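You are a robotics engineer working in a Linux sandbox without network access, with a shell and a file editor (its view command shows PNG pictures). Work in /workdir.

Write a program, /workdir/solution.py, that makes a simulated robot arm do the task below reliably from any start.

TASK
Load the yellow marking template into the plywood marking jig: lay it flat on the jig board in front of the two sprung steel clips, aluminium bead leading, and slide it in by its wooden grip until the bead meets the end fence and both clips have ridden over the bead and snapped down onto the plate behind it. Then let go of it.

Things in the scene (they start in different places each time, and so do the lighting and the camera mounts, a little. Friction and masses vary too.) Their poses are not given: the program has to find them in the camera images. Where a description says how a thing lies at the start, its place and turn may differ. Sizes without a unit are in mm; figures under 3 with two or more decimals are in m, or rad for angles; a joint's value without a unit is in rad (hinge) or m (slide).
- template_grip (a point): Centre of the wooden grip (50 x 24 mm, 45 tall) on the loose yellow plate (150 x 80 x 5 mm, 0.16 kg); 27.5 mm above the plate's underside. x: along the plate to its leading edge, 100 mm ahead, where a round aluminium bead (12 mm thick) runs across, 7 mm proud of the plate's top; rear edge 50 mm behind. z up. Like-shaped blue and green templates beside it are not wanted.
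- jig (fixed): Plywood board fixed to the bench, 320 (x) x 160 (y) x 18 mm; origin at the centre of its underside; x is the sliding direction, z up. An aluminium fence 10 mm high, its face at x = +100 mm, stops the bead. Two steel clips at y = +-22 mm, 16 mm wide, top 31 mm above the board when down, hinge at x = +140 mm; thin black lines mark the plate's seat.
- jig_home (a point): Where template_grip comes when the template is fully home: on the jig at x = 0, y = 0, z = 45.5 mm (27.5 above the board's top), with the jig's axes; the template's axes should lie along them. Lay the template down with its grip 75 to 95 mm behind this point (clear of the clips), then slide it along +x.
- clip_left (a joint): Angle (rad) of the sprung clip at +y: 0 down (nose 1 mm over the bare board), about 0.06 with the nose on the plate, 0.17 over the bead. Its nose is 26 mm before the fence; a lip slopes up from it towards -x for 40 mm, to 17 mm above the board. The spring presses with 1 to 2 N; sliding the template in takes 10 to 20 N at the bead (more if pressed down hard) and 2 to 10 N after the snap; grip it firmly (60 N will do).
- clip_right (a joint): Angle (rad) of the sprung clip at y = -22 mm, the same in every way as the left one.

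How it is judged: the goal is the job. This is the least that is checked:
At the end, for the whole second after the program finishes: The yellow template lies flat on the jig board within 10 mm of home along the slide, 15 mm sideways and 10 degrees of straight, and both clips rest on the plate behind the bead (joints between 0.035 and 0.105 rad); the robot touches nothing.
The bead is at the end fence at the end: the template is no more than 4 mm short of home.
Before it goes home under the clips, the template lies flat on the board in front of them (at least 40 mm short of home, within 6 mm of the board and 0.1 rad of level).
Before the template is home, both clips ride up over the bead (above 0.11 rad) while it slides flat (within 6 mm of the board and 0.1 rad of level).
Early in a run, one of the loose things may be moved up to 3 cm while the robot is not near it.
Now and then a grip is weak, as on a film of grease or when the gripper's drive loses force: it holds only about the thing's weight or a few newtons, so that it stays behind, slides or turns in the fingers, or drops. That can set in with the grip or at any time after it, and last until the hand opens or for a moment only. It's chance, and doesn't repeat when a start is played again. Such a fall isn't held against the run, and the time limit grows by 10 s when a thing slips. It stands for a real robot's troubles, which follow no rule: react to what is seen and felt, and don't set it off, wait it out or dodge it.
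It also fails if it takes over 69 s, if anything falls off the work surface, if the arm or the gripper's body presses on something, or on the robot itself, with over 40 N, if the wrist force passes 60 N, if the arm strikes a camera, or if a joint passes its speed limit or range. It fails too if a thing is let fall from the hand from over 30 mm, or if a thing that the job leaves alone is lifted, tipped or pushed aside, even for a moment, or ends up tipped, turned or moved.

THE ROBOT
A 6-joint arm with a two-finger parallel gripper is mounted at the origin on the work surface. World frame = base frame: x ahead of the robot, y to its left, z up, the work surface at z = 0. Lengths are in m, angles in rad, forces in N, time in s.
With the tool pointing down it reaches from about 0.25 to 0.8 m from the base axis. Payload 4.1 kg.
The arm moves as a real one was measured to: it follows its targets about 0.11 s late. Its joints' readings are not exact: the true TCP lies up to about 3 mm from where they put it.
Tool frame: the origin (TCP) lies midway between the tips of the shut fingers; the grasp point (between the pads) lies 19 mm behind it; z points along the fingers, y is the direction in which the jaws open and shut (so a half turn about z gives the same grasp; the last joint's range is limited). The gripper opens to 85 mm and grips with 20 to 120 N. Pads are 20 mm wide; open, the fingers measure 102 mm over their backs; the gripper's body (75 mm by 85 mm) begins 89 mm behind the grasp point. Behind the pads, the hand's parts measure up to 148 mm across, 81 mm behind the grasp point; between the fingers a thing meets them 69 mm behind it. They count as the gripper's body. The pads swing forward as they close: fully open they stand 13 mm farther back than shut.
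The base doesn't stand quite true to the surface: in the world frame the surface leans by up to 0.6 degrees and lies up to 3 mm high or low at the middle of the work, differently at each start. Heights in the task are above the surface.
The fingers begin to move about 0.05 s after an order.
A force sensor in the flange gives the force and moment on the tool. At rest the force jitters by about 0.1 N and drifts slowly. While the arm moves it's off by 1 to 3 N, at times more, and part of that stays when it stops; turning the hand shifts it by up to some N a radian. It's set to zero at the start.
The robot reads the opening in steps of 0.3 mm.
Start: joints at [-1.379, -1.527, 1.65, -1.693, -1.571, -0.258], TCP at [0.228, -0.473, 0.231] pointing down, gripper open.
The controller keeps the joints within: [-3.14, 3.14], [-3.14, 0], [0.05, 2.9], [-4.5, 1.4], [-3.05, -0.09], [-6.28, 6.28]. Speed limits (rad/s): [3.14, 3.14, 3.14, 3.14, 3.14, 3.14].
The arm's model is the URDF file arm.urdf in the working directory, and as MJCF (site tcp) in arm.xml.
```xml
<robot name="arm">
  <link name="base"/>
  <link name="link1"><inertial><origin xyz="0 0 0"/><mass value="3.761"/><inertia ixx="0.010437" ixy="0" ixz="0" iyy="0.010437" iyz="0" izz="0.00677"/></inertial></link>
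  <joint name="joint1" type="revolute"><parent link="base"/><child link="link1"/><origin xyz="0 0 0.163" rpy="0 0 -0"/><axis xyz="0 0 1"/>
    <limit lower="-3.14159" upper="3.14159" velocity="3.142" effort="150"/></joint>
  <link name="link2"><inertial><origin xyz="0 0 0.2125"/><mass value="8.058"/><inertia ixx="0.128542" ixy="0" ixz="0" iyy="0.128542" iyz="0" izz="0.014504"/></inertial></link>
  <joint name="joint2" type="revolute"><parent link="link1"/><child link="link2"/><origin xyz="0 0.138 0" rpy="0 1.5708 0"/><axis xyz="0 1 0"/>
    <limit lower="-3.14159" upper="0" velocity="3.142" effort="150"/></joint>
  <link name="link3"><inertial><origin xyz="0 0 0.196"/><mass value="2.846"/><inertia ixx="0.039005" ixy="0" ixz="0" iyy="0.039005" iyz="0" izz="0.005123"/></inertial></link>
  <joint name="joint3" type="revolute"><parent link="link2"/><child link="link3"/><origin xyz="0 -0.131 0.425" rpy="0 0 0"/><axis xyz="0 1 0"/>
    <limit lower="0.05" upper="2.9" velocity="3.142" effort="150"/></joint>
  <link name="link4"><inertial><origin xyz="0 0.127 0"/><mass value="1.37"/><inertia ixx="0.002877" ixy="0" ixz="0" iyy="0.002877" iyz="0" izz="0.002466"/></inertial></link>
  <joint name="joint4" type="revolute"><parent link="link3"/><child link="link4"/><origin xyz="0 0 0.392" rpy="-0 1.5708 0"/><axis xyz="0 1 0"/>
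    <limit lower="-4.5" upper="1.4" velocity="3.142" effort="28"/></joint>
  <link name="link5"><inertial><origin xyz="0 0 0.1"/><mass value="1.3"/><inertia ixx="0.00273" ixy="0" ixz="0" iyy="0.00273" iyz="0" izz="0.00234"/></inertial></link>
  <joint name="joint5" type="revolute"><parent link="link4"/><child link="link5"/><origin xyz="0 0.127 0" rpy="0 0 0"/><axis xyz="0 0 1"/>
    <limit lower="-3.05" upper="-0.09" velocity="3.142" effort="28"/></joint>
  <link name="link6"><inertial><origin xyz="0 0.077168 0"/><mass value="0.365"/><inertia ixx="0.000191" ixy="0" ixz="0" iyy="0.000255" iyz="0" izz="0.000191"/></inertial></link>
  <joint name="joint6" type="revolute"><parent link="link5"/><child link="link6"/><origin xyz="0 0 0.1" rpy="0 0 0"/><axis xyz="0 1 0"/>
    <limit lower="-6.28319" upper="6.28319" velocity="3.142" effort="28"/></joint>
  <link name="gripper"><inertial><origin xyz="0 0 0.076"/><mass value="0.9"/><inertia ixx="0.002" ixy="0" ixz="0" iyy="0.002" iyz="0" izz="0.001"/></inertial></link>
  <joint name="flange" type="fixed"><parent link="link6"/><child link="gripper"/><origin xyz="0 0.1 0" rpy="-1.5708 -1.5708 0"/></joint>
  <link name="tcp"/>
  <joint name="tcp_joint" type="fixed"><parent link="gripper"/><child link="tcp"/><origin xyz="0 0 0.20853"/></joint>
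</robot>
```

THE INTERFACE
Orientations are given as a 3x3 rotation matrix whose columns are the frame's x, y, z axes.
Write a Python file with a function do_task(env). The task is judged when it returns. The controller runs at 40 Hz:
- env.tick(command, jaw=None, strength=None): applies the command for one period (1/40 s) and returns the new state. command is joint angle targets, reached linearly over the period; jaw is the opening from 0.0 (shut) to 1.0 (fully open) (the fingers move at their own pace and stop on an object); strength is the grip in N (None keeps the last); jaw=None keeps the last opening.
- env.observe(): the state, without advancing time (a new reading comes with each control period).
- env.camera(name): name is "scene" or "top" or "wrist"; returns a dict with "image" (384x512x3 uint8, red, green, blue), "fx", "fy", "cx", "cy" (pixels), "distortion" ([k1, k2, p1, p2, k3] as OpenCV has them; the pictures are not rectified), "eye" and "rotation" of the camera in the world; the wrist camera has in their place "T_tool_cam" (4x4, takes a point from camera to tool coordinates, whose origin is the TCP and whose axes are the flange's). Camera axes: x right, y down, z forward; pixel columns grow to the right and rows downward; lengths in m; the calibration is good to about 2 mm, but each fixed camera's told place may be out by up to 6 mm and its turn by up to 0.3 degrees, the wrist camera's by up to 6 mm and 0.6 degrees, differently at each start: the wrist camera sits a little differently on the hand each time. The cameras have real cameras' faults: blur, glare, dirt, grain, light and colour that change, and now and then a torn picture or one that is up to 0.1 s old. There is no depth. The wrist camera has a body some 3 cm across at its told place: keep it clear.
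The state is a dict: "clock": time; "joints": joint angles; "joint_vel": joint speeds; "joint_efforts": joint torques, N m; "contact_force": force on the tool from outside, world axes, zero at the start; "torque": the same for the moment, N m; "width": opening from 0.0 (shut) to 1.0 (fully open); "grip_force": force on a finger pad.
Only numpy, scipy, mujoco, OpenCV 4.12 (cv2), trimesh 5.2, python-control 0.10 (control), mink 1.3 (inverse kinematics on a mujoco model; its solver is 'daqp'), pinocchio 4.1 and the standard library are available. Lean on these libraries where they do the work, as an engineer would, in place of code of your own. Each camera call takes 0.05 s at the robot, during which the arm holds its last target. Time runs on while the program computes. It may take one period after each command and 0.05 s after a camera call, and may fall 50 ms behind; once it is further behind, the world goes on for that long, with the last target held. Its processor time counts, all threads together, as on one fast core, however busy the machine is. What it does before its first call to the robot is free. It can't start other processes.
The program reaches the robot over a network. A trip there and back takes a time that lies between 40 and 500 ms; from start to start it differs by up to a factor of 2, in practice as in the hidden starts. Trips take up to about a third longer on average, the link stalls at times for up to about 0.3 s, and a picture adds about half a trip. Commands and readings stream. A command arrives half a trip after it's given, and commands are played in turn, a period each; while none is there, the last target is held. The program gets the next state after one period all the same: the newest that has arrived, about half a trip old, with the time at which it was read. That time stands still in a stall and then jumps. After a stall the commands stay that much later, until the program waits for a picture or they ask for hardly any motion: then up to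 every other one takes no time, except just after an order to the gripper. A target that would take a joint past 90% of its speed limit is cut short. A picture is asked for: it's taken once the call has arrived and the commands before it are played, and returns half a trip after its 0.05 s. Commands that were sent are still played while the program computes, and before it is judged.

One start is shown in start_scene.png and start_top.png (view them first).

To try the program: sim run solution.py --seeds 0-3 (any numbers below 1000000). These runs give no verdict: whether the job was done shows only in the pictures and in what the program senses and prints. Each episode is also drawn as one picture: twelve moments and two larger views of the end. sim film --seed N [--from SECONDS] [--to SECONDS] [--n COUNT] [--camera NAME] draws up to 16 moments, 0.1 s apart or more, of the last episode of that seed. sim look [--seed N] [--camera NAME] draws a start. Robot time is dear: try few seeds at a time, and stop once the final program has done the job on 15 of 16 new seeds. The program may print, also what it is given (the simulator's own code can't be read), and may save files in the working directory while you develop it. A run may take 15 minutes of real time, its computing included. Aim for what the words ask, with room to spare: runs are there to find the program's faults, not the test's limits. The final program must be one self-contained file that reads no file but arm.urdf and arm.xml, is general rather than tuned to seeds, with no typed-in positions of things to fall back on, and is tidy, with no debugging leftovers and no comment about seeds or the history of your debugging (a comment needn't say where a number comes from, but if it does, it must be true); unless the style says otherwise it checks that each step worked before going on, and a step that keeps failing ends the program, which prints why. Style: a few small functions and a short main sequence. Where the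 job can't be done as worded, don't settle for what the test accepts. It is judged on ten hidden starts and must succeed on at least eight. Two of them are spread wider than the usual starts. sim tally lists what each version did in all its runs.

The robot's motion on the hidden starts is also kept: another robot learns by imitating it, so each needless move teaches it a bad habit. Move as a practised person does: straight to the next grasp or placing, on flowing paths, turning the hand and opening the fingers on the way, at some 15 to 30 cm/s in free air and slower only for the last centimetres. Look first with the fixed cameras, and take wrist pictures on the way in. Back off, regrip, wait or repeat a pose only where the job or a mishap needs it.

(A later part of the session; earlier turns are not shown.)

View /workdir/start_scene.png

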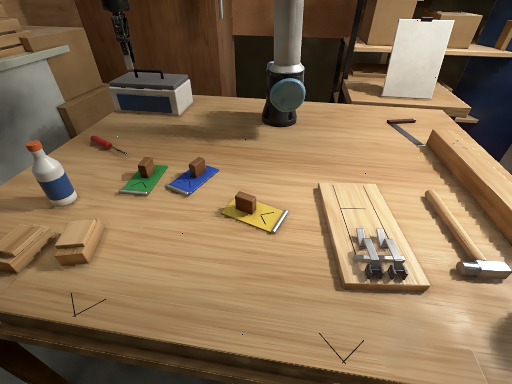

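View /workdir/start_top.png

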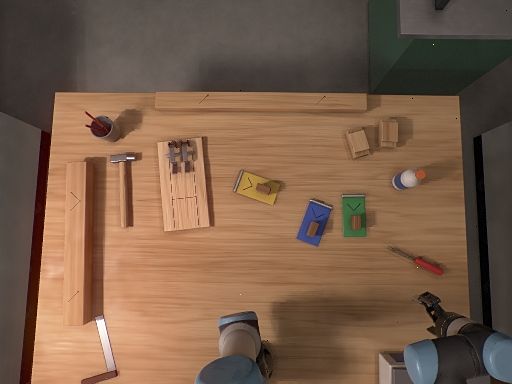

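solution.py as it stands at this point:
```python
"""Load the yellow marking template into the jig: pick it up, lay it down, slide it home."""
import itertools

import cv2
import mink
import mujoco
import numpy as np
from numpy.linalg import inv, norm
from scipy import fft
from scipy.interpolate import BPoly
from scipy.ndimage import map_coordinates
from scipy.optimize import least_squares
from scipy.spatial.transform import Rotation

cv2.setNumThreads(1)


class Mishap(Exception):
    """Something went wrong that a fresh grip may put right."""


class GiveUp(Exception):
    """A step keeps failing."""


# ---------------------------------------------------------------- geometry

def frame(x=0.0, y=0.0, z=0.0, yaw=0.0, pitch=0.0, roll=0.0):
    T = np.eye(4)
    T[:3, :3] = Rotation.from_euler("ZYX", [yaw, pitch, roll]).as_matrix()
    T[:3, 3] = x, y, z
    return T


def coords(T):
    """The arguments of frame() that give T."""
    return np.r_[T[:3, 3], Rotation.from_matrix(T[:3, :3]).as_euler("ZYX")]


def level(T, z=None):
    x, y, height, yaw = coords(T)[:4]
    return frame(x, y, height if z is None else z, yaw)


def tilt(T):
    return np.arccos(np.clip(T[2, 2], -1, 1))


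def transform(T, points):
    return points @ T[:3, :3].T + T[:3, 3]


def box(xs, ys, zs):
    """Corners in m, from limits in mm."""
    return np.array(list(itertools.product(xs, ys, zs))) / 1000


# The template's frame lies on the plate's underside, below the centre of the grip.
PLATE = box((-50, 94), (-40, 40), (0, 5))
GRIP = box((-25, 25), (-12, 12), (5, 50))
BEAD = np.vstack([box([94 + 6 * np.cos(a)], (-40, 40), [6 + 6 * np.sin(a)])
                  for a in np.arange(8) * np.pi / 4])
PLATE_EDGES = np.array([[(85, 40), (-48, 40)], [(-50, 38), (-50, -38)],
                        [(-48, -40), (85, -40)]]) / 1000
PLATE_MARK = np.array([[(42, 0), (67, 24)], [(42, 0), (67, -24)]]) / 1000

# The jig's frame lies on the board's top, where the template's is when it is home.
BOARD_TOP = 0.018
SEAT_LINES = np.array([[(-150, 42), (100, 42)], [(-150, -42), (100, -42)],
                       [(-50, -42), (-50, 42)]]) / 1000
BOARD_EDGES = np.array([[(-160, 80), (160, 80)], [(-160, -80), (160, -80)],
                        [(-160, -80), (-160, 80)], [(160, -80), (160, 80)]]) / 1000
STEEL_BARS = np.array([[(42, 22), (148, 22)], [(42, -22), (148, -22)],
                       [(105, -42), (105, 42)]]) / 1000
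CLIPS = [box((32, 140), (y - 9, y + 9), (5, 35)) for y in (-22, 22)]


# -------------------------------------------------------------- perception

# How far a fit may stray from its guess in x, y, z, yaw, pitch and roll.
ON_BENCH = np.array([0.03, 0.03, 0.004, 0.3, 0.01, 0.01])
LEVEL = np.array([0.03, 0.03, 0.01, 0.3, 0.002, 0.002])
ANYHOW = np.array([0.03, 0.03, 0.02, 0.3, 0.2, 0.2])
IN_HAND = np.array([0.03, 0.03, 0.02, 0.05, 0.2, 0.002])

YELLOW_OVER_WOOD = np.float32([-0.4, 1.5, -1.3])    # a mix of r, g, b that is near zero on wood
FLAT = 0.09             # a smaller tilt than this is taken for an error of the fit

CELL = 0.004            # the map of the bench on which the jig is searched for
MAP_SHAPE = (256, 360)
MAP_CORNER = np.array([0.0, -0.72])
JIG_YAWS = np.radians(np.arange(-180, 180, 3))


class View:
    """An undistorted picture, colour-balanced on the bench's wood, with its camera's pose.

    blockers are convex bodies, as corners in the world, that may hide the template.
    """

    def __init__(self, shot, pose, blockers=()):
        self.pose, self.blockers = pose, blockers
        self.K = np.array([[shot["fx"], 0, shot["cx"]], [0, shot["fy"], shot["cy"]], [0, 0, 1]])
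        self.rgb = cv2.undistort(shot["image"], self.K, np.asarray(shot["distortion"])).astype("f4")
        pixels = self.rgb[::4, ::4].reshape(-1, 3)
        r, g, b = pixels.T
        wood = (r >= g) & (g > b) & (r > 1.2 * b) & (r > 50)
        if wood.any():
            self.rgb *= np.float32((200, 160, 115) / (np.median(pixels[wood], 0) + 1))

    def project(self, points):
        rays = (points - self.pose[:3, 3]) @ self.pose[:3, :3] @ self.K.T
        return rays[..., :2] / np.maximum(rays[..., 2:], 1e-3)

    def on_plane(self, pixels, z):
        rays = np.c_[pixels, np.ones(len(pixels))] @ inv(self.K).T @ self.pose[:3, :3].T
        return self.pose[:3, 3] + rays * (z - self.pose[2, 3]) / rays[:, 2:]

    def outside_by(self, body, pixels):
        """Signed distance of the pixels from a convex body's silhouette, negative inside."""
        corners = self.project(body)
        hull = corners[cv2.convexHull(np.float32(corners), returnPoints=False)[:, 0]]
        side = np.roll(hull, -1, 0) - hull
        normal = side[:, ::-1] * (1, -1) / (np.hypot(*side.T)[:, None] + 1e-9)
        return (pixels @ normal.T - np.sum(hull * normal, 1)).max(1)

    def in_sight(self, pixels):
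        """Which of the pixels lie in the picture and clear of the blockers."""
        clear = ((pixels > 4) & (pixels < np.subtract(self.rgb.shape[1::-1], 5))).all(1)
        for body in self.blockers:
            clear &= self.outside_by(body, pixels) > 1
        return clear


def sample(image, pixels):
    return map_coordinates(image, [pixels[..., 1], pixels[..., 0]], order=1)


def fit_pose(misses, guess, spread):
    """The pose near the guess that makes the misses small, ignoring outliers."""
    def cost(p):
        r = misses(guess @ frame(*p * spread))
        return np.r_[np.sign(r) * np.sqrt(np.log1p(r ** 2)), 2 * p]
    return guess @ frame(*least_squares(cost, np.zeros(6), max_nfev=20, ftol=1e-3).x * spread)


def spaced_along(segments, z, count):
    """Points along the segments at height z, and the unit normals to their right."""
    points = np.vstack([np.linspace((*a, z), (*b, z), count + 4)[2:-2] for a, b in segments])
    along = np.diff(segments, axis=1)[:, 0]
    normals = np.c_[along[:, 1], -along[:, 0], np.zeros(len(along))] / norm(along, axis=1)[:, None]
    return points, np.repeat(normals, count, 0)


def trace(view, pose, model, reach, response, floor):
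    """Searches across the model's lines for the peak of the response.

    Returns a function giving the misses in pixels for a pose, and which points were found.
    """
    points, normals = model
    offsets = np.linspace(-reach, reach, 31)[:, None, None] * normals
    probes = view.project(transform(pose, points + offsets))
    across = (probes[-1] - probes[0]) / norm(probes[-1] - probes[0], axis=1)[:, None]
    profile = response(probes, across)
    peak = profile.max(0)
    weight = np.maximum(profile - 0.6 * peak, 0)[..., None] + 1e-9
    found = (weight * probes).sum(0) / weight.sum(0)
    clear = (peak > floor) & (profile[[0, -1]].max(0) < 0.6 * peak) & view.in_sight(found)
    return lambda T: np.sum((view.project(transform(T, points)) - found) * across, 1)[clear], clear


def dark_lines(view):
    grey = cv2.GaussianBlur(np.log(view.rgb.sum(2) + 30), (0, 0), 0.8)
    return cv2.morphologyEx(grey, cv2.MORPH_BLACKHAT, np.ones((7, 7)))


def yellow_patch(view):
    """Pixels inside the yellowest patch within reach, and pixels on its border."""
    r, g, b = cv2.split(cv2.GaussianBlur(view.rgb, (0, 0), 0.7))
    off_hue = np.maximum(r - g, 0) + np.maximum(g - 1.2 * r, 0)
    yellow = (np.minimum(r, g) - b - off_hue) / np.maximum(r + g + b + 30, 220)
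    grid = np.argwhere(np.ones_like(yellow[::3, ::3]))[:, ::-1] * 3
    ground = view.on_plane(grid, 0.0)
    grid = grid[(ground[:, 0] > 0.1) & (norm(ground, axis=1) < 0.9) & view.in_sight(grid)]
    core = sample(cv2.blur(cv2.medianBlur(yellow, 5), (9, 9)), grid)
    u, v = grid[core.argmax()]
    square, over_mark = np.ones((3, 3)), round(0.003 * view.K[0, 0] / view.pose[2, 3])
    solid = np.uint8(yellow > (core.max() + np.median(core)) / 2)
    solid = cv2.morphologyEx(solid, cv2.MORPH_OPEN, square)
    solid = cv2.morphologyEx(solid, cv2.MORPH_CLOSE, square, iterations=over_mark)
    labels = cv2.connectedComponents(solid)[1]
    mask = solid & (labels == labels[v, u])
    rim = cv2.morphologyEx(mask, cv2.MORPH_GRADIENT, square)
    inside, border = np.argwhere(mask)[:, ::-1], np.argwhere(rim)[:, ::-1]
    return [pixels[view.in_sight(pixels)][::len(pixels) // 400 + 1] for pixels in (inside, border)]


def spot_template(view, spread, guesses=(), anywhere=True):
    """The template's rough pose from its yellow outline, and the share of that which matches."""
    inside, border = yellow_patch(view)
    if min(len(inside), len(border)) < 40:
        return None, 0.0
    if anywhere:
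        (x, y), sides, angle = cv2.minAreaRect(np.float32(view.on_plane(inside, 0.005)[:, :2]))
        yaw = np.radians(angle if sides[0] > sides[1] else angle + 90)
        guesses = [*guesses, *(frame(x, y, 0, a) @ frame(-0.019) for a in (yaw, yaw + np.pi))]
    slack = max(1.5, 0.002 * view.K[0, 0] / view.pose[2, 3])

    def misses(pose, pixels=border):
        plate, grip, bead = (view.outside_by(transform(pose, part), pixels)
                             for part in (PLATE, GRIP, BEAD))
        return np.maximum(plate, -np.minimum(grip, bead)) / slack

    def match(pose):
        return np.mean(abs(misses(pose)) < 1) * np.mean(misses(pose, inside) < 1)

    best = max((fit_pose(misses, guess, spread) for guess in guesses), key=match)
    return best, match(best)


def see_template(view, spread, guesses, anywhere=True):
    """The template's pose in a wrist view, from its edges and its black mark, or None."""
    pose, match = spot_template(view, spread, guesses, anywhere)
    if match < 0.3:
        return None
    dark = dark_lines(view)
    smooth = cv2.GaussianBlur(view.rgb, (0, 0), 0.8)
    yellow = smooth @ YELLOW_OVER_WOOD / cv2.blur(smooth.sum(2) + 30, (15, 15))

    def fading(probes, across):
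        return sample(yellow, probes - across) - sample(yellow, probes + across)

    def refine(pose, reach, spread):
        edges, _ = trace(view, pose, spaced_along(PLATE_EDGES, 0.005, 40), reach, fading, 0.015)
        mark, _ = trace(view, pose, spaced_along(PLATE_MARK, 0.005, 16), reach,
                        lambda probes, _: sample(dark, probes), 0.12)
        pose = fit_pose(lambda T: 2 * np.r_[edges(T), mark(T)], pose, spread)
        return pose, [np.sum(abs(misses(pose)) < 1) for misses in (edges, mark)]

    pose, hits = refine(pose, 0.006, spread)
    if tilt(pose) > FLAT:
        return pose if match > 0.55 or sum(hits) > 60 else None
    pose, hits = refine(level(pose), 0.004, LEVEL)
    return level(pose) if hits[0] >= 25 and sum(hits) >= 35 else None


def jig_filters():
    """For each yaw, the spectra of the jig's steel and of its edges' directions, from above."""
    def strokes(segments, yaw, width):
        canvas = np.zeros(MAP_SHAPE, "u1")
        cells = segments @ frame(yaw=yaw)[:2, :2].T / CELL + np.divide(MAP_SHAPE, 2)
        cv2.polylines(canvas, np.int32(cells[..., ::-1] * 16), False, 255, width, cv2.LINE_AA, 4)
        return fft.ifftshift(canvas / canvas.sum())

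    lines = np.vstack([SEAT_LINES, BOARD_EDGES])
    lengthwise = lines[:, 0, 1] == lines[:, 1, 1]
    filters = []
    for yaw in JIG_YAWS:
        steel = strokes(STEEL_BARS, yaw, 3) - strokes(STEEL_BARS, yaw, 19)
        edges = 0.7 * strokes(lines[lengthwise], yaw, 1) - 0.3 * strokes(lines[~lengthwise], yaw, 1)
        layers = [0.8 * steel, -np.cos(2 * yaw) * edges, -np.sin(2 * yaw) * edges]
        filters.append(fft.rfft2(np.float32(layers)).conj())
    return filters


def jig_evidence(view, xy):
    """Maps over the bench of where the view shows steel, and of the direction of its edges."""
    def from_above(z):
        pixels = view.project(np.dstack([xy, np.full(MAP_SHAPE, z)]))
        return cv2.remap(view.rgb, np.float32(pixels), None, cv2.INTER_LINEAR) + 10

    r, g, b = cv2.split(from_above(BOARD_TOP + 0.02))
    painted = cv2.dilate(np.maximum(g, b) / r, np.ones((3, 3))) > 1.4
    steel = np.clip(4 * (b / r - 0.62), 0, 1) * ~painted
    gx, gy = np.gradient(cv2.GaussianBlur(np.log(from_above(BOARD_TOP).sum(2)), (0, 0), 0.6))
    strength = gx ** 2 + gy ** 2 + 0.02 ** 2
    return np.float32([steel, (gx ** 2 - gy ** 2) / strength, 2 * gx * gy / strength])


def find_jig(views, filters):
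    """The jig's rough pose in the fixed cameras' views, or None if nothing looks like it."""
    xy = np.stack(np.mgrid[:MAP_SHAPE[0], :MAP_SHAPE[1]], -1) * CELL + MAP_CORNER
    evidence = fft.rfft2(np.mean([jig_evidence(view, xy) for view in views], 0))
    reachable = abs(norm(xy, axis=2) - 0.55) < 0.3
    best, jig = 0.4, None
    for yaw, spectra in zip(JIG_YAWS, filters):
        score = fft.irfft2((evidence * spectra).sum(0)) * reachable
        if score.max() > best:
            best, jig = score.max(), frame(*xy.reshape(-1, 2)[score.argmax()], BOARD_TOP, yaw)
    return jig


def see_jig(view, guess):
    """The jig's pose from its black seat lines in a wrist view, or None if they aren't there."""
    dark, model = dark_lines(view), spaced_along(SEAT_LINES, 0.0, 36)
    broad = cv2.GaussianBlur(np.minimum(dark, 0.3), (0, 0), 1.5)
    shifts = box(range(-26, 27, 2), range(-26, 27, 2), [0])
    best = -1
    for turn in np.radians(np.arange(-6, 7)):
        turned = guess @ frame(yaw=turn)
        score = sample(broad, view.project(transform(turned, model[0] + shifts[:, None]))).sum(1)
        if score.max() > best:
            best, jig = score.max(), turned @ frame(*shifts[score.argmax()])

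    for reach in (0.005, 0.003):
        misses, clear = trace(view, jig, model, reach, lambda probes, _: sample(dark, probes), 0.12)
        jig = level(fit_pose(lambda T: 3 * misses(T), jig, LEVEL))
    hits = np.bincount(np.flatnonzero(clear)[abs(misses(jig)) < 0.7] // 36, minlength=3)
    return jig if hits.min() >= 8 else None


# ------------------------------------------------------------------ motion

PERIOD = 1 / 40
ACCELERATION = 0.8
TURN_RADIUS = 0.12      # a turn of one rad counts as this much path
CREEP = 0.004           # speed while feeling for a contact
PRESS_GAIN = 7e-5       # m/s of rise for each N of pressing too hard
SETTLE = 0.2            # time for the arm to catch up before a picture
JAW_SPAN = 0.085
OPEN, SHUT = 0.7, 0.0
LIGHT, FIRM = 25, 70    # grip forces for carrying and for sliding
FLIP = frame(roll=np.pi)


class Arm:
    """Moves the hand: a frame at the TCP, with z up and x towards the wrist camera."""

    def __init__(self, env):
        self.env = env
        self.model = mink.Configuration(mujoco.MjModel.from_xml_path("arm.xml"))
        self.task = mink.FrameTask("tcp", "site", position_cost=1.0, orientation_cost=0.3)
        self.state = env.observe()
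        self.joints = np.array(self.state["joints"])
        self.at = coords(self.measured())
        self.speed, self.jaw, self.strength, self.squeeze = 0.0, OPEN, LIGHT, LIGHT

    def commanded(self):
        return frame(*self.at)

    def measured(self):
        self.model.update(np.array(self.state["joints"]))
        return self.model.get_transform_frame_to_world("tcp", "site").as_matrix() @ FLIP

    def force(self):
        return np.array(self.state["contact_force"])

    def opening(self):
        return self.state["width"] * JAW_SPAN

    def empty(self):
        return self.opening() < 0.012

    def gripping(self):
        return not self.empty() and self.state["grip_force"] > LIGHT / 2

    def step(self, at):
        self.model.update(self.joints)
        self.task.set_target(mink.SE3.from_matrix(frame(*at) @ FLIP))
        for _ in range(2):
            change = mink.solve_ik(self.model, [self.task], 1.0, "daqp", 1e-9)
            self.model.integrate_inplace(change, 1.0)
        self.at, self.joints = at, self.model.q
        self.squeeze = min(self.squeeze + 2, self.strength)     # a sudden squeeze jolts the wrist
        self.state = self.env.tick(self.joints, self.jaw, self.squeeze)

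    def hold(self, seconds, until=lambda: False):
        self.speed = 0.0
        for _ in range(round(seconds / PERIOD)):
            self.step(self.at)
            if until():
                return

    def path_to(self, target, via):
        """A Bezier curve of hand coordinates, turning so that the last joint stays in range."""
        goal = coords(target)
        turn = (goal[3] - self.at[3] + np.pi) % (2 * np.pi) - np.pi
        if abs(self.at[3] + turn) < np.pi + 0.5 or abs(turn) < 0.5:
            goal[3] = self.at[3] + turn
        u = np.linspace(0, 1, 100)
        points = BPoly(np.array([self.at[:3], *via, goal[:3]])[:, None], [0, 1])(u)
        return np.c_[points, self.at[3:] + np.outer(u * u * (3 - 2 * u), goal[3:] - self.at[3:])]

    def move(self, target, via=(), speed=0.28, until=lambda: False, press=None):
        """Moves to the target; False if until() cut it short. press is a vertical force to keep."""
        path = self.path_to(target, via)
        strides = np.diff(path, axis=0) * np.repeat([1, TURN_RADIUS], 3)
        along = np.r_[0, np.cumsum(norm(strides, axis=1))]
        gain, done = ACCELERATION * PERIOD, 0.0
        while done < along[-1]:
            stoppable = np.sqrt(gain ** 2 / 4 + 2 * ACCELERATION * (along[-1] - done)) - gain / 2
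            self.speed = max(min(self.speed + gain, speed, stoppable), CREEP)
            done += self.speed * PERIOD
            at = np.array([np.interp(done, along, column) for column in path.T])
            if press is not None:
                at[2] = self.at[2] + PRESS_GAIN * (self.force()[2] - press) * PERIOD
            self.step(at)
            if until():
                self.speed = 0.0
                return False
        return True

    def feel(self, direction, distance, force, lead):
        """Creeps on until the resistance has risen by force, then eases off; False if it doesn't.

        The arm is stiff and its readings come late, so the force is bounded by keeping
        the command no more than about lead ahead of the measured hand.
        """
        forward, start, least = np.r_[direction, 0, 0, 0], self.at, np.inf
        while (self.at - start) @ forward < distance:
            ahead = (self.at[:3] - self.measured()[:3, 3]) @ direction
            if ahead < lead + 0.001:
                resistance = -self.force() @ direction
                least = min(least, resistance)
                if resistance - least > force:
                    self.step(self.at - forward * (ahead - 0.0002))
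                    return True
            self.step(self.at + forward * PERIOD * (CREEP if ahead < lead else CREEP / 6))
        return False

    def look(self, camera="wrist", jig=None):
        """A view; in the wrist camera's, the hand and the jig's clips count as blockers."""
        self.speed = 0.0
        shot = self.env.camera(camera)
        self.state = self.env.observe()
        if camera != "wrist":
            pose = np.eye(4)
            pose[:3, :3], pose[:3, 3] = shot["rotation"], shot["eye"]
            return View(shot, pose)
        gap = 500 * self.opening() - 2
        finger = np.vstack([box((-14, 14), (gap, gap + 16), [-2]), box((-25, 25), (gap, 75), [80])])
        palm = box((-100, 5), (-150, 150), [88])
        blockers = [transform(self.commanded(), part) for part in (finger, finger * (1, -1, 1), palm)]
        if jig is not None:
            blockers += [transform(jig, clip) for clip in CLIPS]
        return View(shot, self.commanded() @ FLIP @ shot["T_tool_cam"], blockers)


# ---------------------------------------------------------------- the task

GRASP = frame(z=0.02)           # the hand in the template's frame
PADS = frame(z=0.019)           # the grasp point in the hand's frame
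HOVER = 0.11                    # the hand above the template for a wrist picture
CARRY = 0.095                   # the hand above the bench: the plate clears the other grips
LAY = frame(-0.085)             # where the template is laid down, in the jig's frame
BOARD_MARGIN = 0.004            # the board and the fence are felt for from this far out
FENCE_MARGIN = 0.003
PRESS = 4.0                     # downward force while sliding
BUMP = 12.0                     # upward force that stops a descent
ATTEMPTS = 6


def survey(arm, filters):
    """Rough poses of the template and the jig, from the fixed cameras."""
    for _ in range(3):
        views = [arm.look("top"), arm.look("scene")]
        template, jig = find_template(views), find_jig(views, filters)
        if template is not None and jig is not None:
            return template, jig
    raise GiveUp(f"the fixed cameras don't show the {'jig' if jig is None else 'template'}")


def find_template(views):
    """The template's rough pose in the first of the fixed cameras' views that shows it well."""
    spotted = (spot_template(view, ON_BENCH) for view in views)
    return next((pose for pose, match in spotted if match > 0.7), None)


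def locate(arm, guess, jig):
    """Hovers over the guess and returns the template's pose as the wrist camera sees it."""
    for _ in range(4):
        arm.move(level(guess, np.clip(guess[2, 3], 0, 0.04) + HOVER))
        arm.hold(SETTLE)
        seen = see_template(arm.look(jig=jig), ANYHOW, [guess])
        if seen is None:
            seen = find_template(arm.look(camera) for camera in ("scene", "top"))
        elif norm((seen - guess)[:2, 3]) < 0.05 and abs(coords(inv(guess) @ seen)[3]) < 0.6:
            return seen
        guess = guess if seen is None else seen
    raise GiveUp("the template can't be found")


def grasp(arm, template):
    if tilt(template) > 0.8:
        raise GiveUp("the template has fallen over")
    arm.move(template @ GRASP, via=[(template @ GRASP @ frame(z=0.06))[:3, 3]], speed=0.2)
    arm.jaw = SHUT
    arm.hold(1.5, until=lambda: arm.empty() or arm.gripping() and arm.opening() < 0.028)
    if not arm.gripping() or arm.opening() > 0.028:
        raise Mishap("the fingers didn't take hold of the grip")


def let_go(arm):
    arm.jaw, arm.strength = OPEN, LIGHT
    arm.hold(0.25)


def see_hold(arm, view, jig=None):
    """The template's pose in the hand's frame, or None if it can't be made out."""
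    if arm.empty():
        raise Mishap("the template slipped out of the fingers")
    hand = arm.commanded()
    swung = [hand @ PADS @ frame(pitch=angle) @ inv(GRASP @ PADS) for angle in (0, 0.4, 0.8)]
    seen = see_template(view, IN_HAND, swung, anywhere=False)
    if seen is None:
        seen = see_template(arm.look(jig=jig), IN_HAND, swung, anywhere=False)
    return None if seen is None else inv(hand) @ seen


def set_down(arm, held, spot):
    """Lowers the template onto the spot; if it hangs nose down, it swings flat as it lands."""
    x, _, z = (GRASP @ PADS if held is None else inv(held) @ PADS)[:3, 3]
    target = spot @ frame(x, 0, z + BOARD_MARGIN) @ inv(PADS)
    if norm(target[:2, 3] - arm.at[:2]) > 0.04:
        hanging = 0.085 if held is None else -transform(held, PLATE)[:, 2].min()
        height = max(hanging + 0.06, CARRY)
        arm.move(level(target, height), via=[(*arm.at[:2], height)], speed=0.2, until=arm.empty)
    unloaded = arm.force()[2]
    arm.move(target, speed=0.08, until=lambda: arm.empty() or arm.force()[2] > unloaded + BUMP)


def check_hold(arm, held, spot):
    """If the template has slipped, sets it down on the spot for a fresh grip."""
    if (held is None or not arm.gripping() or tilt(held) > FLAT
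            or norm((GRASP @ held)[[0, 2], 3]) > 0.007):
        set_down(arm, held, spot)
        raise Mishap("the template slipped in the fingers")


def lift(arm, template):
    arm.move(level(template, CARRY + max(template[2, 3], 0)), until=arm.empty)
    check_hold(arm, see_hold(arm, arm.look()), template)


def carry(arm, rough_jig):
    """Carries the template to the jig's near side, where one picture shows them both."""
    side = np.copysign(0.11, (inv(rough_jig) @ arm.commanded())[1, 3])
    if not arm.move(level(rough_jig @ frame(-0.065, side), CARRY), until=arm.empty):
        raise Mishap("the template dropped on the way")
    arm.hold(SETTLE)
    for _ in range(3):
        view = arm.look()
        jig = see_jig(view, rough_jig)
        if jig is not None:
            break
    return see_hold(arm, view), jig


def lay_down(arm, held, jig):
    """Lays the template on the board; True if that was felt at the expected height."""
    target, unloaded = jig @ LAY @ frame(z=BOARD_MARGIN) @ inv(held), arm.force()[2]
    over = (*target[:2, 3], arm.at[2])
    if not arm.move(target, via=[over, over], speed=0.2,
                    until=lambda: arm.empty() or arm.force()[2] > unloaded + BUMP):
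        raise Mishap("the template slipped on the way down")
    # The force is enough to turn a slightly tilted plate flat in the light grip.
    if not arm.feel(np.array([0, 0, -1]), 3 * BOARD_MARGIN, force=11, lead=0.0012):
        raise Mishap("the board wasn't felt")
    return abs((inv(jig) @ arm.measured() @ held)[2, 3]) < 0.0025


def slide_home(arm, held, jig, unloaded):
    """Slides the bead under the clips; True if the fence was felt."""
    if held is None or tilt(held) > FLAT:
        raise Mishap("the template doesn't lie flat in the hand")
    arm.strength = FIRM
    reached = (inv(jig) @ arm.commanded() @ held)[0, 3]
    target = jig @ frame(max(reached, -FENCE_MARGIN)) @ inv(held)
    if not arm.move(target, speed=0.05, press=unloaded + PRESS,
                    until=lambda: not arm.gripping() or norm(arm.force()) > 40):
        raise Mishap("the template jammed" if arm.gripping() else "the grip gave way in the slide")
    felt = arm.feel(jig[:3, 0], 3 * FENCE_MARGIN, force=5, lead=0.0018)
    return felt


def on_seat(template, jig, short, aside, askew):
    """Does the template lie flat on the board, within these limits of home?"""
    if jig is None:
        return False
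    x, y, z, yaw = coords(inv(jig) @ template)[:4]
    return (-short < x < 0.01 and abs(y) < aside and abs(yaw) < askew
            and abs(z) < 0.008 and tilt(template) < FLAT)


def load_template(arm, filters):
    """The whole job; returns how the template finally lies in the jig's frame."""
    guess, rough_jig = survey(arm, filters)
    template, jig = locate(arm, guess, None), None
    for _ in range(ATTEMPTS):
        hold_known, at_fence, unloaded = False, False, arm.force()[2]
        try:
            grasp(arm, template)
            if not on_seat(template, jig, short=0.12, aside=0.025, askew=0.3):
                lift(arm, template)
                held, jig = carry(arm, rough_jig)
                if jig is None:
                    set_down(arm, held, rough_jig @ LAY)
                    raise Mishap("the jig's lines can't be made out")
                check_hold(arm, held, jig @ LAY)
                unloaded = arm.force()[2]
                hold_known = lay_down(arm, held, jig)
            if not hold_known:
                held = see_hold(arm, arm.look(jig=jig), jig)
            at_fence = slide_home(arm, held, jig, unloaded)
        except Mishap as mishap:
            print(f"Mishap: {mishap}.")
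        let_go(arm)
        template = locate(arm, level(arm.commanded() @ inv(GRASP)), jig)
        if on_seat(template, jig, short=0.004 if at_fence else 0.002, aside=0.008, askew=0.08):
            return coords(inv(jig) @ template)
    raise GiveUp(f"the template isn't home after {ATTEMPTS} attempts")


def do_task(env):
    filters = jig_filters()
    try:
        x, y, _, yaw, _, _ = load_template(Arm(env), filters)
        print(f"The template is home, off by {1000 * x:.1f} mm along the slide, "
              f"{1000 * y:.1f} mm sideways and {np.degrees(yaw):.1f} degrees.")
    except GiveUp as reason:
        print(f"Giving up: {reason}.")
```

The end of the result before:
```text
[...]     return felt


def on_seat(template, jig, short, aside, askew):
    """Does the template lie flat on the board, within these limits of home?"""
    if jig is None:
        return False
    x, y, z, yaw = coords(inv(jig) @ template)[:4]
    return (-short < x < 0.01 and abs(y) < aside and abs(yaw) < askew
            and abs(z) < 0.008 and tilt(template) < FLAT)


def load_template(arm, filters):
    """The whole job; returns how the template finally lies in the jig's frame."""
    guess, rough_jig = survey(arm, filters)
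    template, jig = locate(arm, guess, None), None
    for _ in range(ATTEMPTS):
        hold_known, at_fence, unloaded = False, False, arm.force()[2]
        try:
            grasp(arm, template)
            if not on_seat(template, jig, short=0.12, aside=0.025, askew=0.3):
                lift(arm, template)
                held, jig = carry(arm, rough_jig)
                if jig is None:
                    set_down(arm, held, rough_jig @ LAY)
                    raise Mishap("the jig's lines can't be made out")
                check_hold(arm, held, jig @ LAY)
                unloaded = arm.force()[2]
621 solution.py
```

```bash
cd /workdir; python3 - <<'E'
s=open('solution.py').read()
s=s.replace('''    felt = arm.feel(jig[:3, 0], 3 * FENCE_MARGIN, force=5, lead=0.0018)
    return felt
''','''    return arm.feel(jig[:3, 0], 3 * FENCE_MARGIN, force=5, lead=0.0018)
''')
s=s.replace('''            if ahead < lead + 0.001:
                resistance = -self.force() @ direction
                least = min(least, resistance)
                if resistance - least > force:
                    self.step(self.at - forward * (ahead - 0.0002))
                    return True
''','''            resistance = -self.force() @ direction
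            if ahead < lead + 0.001:    # the readings have caught up with the move before
                least = min(least, resistance)
            if resistance > least + force or norm(self.force()) > TOO_HARD:
                self.step(self.at - forward * (ahead - 0.0002))
                return True
''').replace("norm(arm.force()) > 40","norm(arm.force()) > TOO_HARD").replace("SETTLE = 0.2 ","TOO_HARD = 40.0         # force on the hand that ends any push\nSETTLE = 0.2 ")
open('solution.py','w').write(s)
E
sim run solution.py --seeds 100-107
```

```text
seed 100: ran (17.03 s, 0.45 s of it while the program computed)
  peaks (forces smoothed over 0.04 s; joint_speed as a share of its limit): {'wrist_N': 23.95, 'joint_speed': 0.56}
  printed:
    The template is home, off by -0.5 mm along the slide, -0.5 mm sideways and 0.1 degrees.
seed 101: ran (19.02 s, 0.43 s of it while the program computed)
  peaks (forces smoothed over 0.04 s; joint_speed as a share of its limit): {'wrist_N': 36.73, 'joint_speed': 0.57}
  printed:
    The template is home, off by 0.9 mm along the slide, -0.0 mm sideways and 0.0 degrees.
seed 102: ran (19.12 s, 0.47 s of it while the program computed)
  peaks (forces smoothed over 0.04 s; joint_speed as a share of its limit): {'wrist_N': 29.87, 'joint_speed': 0.47}
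  printed:
    The template is home, off by 1.0 mm along the slide, 0.6 mm sideways and -0.1 degrees.
seed 103: ran (17.49 s, 0.45 s of it while the program computed)
  peaks (forces smoothed over 0.04 s; joint_speed as a share of its limit): {'wrist_N': 32.87, 'joint_speed': 0.71}
  printed:
    The template is home, off by -1.1 mm along the slide, 0.7 mm sideways and -0.3 degrees.
seed 104: ran (16.72 s, 0.44 s of it while the program computed)
  peaks (forces smoothed over 0.04 s; joint_speed as a share of its limit): {'wrist_N': 23.48, 'joint_speed': 0.35}
  printed:
    The template is home, off by 0.2 mm along the slide, -0.3 mm sideways and 0.2 degrees.
seed 105: ran (17.8 s, 0.45 s of it while the program computed)
  peaks (forces smoothed over 0.04 s; joint_speed as a share of its limit): {'wrist_N': 23.53, 'joint_speed': 0.19}
  printed:
    The template is home, off by 1.1 mm along the slide, 0.5 mm sideways and 0.0 degrees.
seed 106: ran (18.31 s, 0.42 s of it while the program computed)
  peaks (forces smoothed over 0.04 s; joint_speed as a share of its limit): {'wrist_N': 30.94, 'joint_speed': 0.51}
  printed:
    The template is home, off by -0.4 mm along the slide, 1.4 mm sideways and -0.1 degrees.
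seed 107: ran (18.96 s, 0.41 s of it while the program computed)
  peaks (forces smoothed over 0.04 s; joint_speed as a share of its limit): {'wrist_N': 24.53, 'joint_speed': 0.61}
  printed:
    The template is home, off by 1.1 mm along the slide, 0.3 mm sideways and 0.1 degrees.
seed 100 drawn, picture: /workdir/pics/film_36_100.png
seed 101 drawn, picture: /workdir/pics/film_36_101.png
seed 102 drawn, picture: /workdir/pics/film_36_102.png
seed 103 drawn, picture: /workdir/pics/film_36_103.png
seed 104 drawn, picture: /workdir/pics/film_36_104.png
seed 105 drawn, picture: /workdir/pics/film_36_105.png
seed 106 drawn, picture: /workdir/pics/film_36_106.png
seed 107 drawn, picture: /workdir/pics/film_36_107.png
8 run
```

```bash
cd /workdir; sim run solution.py --seeds 108-115 | grep -v drawn; python3 - <<'E'
import cv2,glob,numpy as np
fs=[sorted(glob.glob(f'pics/film_*_{s}.png'))[-1] for s in range(100,116)]
ims=[cv2.imread(f) for f in fs]
e=[i[675:1025,150:450] for i in ims]
cv2.imwrite('m.png',np.vstack([np.hstack(e[i:i+4]) for i in range(0,16,4)]))
e=[np.hstack([cv2.resize(i[y:y+225,x:x+300][50:180,0:270],None,fx=1.7,fy=1.7) for y,x in((0,0),(450,900))]) for i in ims]
cv2.imwrite('m2.png',np.vstack([np.hstack(e[i:i+2]) for i in range(0,16,2)]))
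E
```

View /workdir/m.png

View /workdir/m2.png

```text
seed 108: ran (18.93 s, 0.42 s of it while the program computed)
  peaks (forces smoothed over 0.04 s; joint_speed as a share of its limit): {'wrist_N': 31.86, 'joint_speed': 0.68}
  printed:
    The template is home, off by -0.1 mm along the slide, 1.6 mm sideways and -0.3 degrees.
seed 109: ran (17.58 s, 0.5 s of it while the program computed)
  peaks (forces smoothed over 0.04 s; joint_speed as a share of its limit): {'wrist_N': 26.99, 'joint_speed': 0.71}
  printed:
    The template is home, off by -0.1 mm along the slide, 0.0 mm sideways and -0.2 degrees.
seed 110: ran (16.38 s, 0.42 s of it while the program computed)
  peaks (forces smoothed over 0.04 s; joint_speed as a share of its limit): {'wrist_N': 31.52, 'joint_speed': 0.38}
  printed:
    The template is home, off by -0.2 mm along the slide, 0.8 mm sideways and -0.2 degrees.
seed 111: ran (18.77 s, 0.42 s of it while the program computed)
  peaks (forces smoothed over 0.04 s; joint_speed as a share of its limit): {'wrist_N': 28.62, 'joint_speed': 0.62}
  printed:
    The template is home, off by 1.1 mm along the slide, 0.6 mm sideways and -0.3 degrees.
seed 112: ran (16.87 s, 0.42 s of it while the program computed)
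  peaks (forces smoothed over 0.04 s; joint_speed as a share of its limit): {'wrist_N': 25.13, 'joint_speed': 0.22}
  printed:
    The template is home, off by 1.3 mm along the slide, 0.1 mm sideways and 0.1 degrees.
seed 113: ran (17.14 s, 0.53 s of it while the program computed)
  peaks (forces smoothed over 0.04 s; joint_speed as a share of its limit): {'wrist_N': 31.55, 'joint_speed': 0.22}
  printed:
    The template is home, off by -0.1 mm along the slide, -0.5 mm sideways and -0.1 degrees.
seed 114: ran (17.54 s, 0.46 s of it while the program computed)
  peaks (forces smoothed over 0.04 s; joint_speed as a share of its limit): {'wrist_N': 27.62, 'joint_speed': 0.6}
  printed:
    The template is home, off by 1.0 mm along the slide, 0.1 mm sideways and -0.2 degrees.
seed 115: ran (16.8 s, 0.44 s of it while the program computed)
  peaks (forces smoothed over 0.04 s; joint_speed as a share of its limit): {'wrist_N': 21.57, 'joint_speed': 0.48}
  printed:
    The template is home, off by 0.0 mm along the slide, 0.7 mm sideways and -0.1 degrees.
8 run
```

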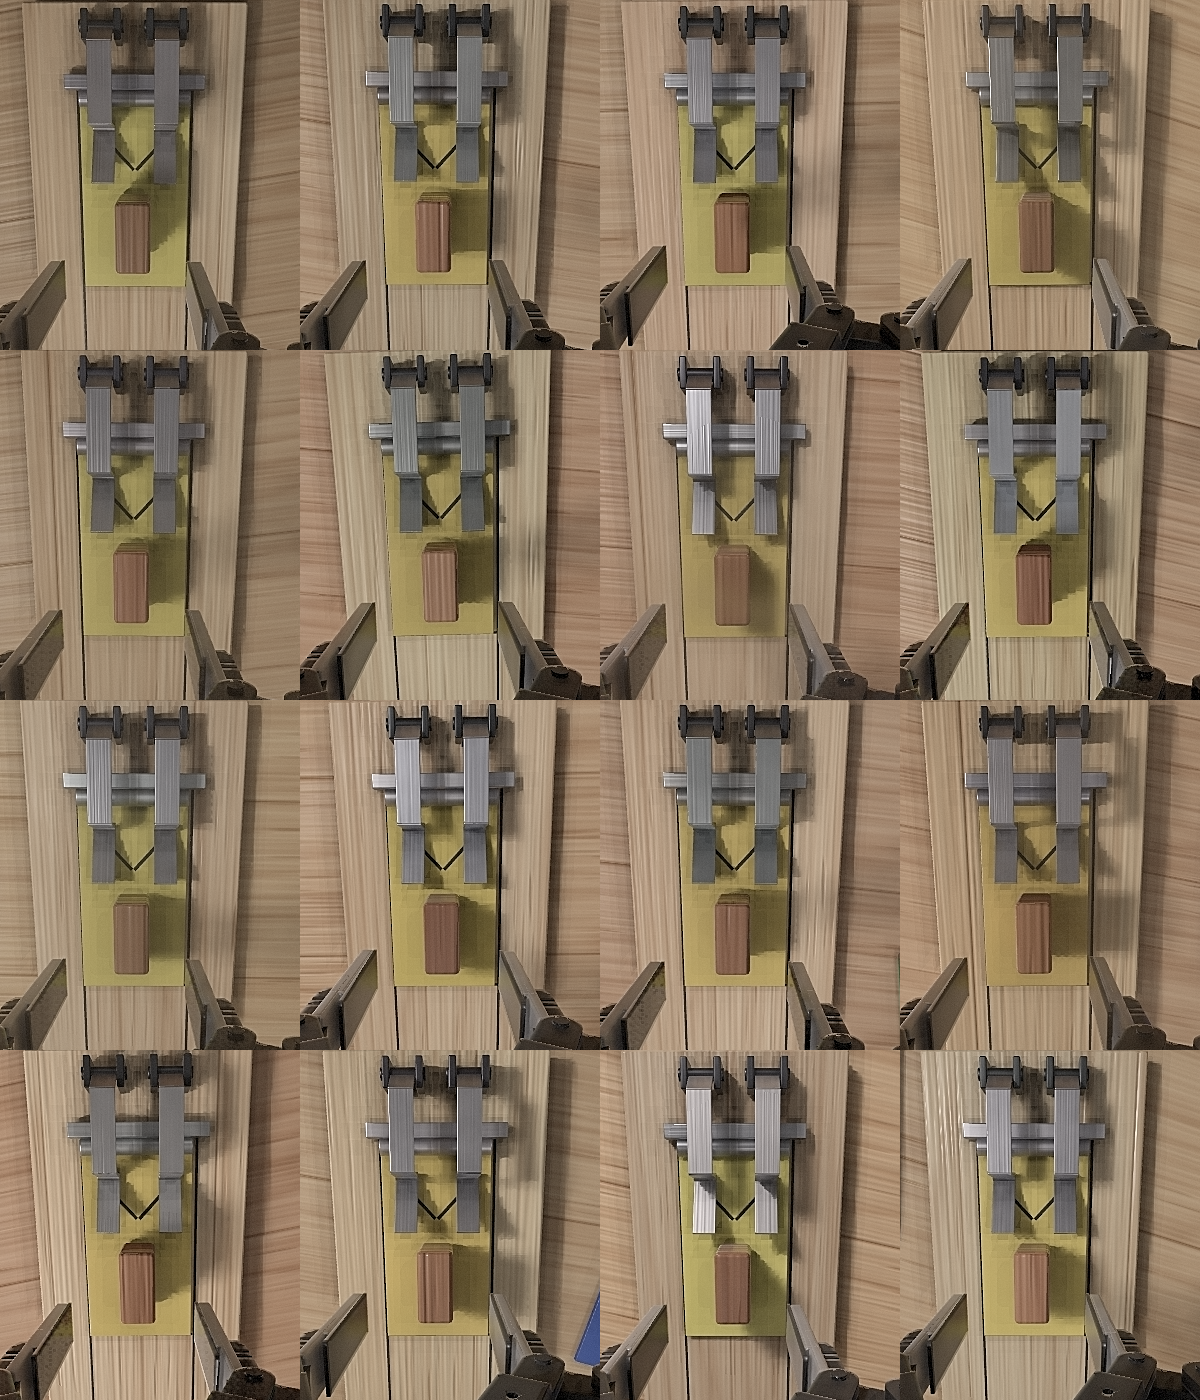

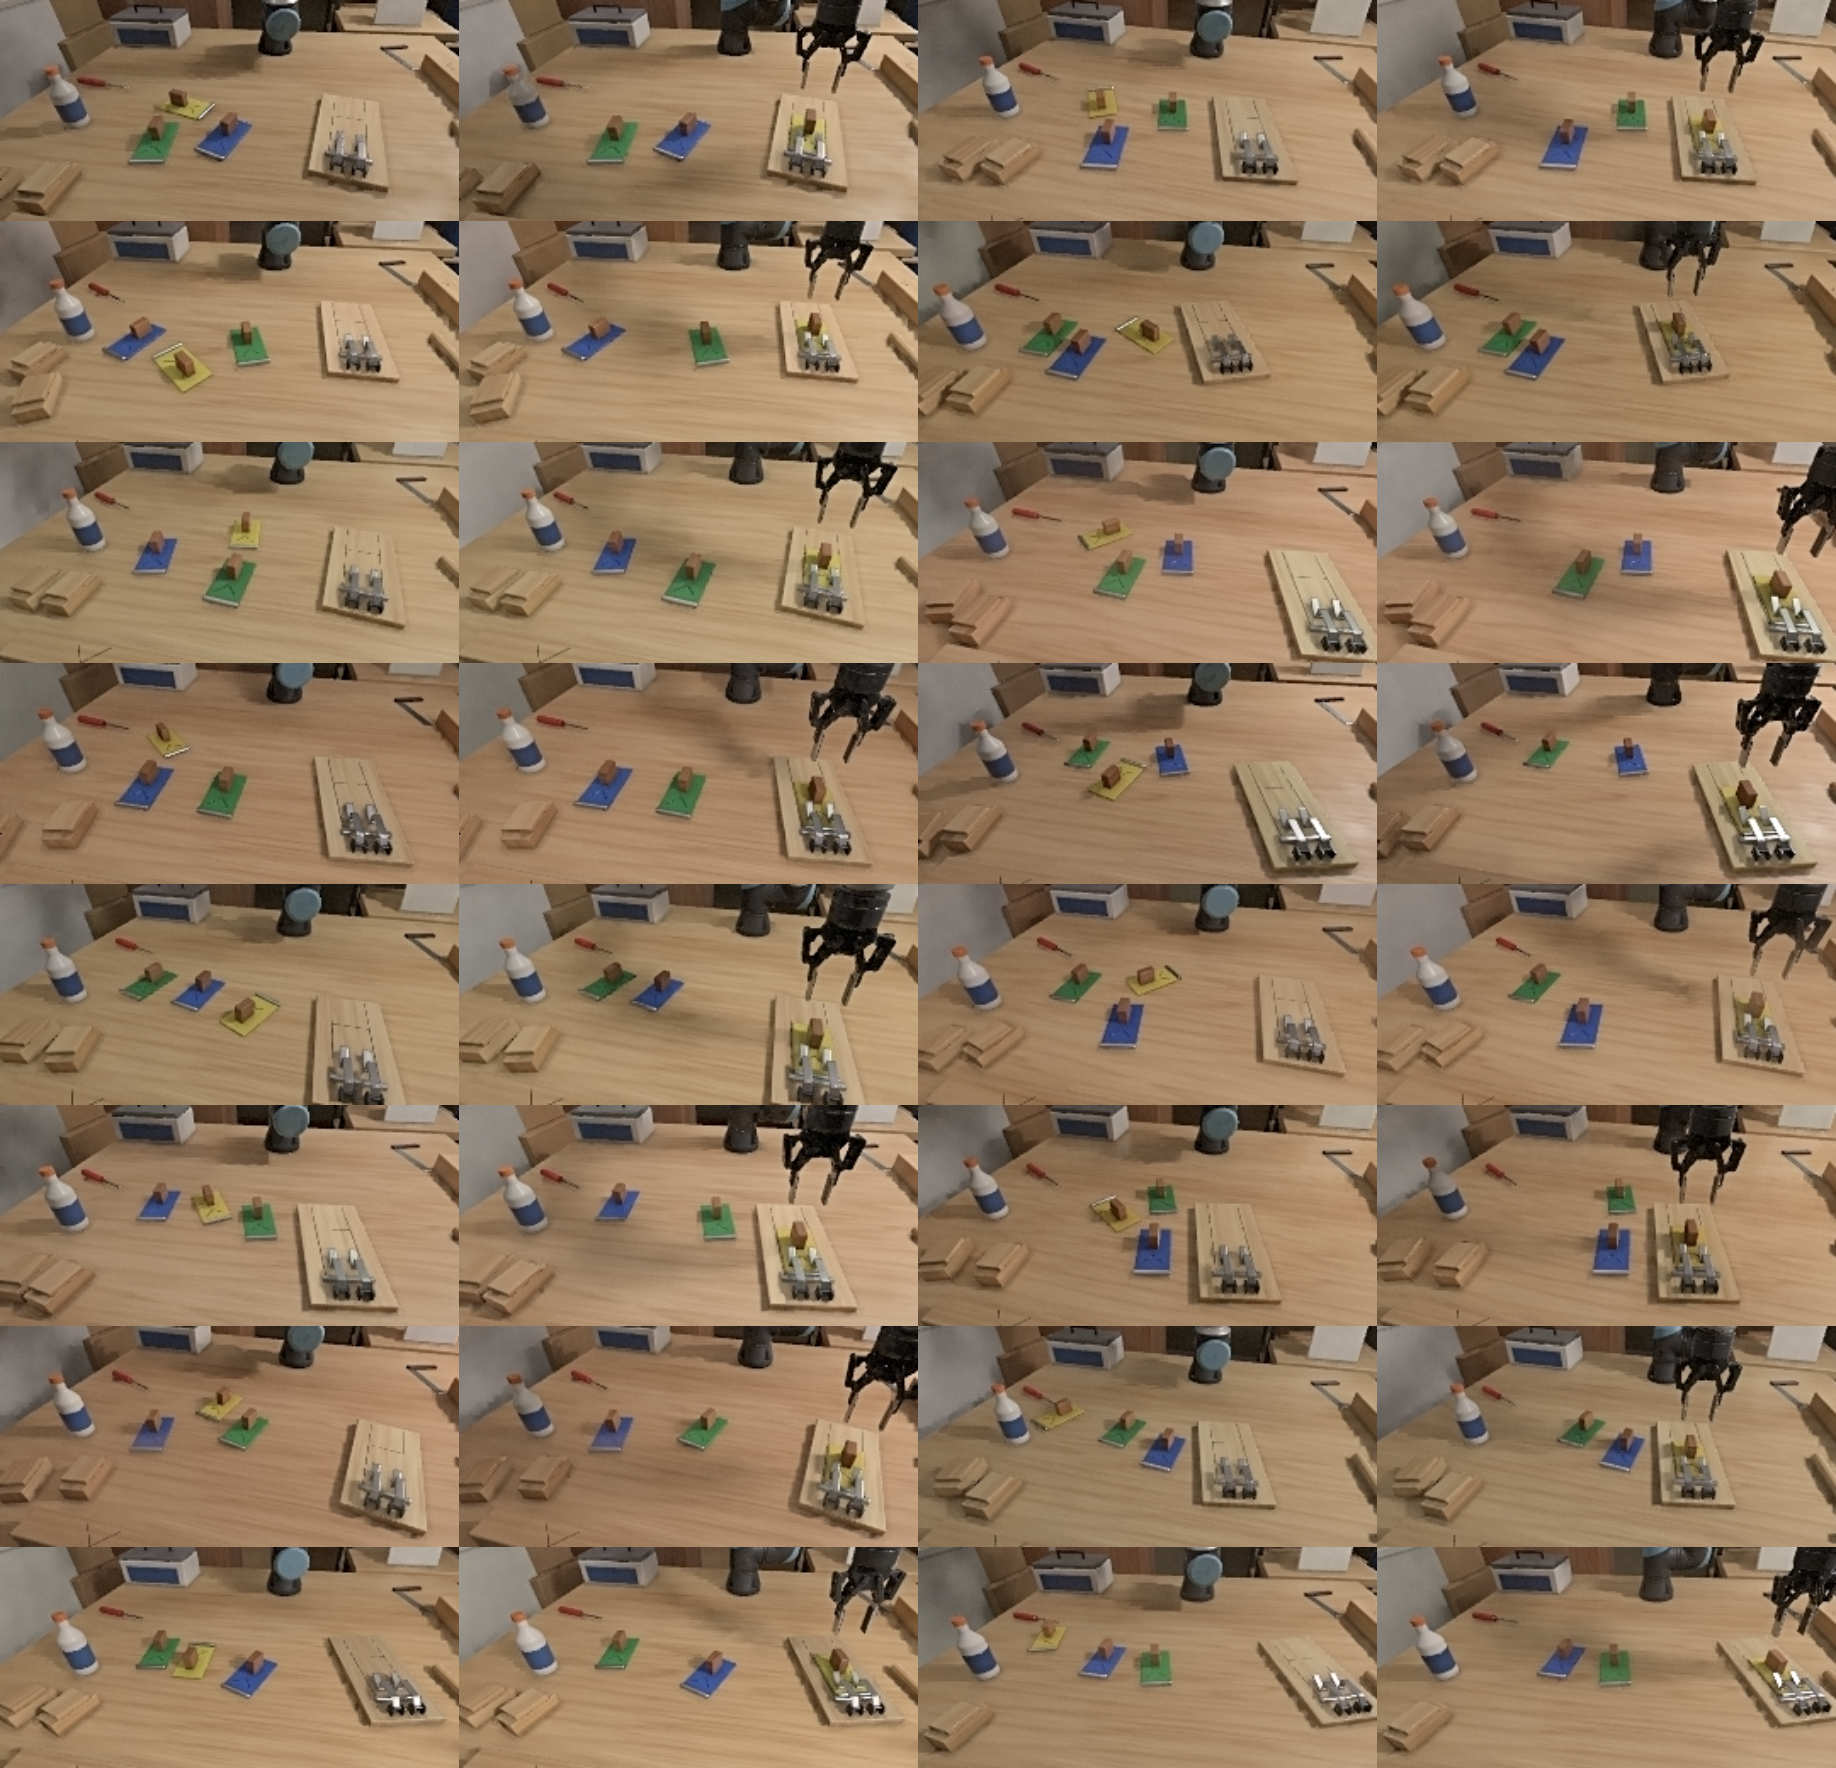

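```bash
cd /workdir; sim tally | cut -c1-200; mkdir -p scratch; mv base.py dbg_solution.py dev*.py ev.py exp.py fin.py inj.py meas.py ov*.py rec.py show.py survey.py t?.py vis.py m.png m2.png p.png data scratch/; rm -rf __pycache__; grep -n -i 'dbg\|seed' solution.py; ls
```

```text
versions 1-1: 1 runs
version 2, dev.py: 1 runs, on seeds 11; peak wrist force 48 N, highest fall 0 mm, largest shift of a thing to be left alone 0 mm
version 3, dev.py: 4 runs, on seeds 0-3; peak wrist force 21 N, highest fall 7 mm, largest shift of a thing to be left alone 0 mm
version 4, dev.py: 4 runs, on seeds 1-4; peak wrist force 30 N, highest fall 0 mm, largest shift of a thing to be left alone 0 mm
version 5, dev.py: 6 runs, on seeds 5-10; peak wrist force 32 N, highest fall 1 mm, largest shift of a thing to be left alone 0 mm
version 6, dev.py: 4 runs, on seeds 5,9-10,17; peak wrist force 27 N, highest fall 0 mm, largest shift of a thing to be left alone 0 mm
version 7, dev_drop.py: 1 runs, on seeds 3; peak wrist force 28 N, highest fall 43 mm, largest shift of a thing to be left alone 1 mm
version 8, dev_drop2.py: 1 runs, on seeds 6; peak wrist force 25 N, highest fall 7 mm, largest shift of a thing to be left alone 0 mm
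version 9, dev_swing.py: 1 runs, on seeds 7; peak wrist force 16 N, highest fall 15 mm, largest shift of a thing to be left alone 0 mm
version 10, dev_slide.py: 1 runs, on seeds 4; peak wrist force 28 N, highest fall 0 mm, largest shift of a thing to be left alone 0 mm
version 11, dev_swing.py: 2 runs, on seeds 7-8; peak wrist force 32 N, highest fall 0 mm, largest shift of a thing to be left alone 0 mm
version 12, dev_swing.py: 2 runs, on seeds 4,8; peak wrist force 27 N, highest fall 2 mm, largest shift of a thing to be left alone 0 mm
version 13, solution.py as it stands: 16 runs, on seeds 100-115; peak wrist force 37 N, highest fall 0 mm, largest shift of a thing to be left alone 0 mm
arm.urdf
arm.xml
pics
scratch
solution.py
start_scene.png
start_top.png
```

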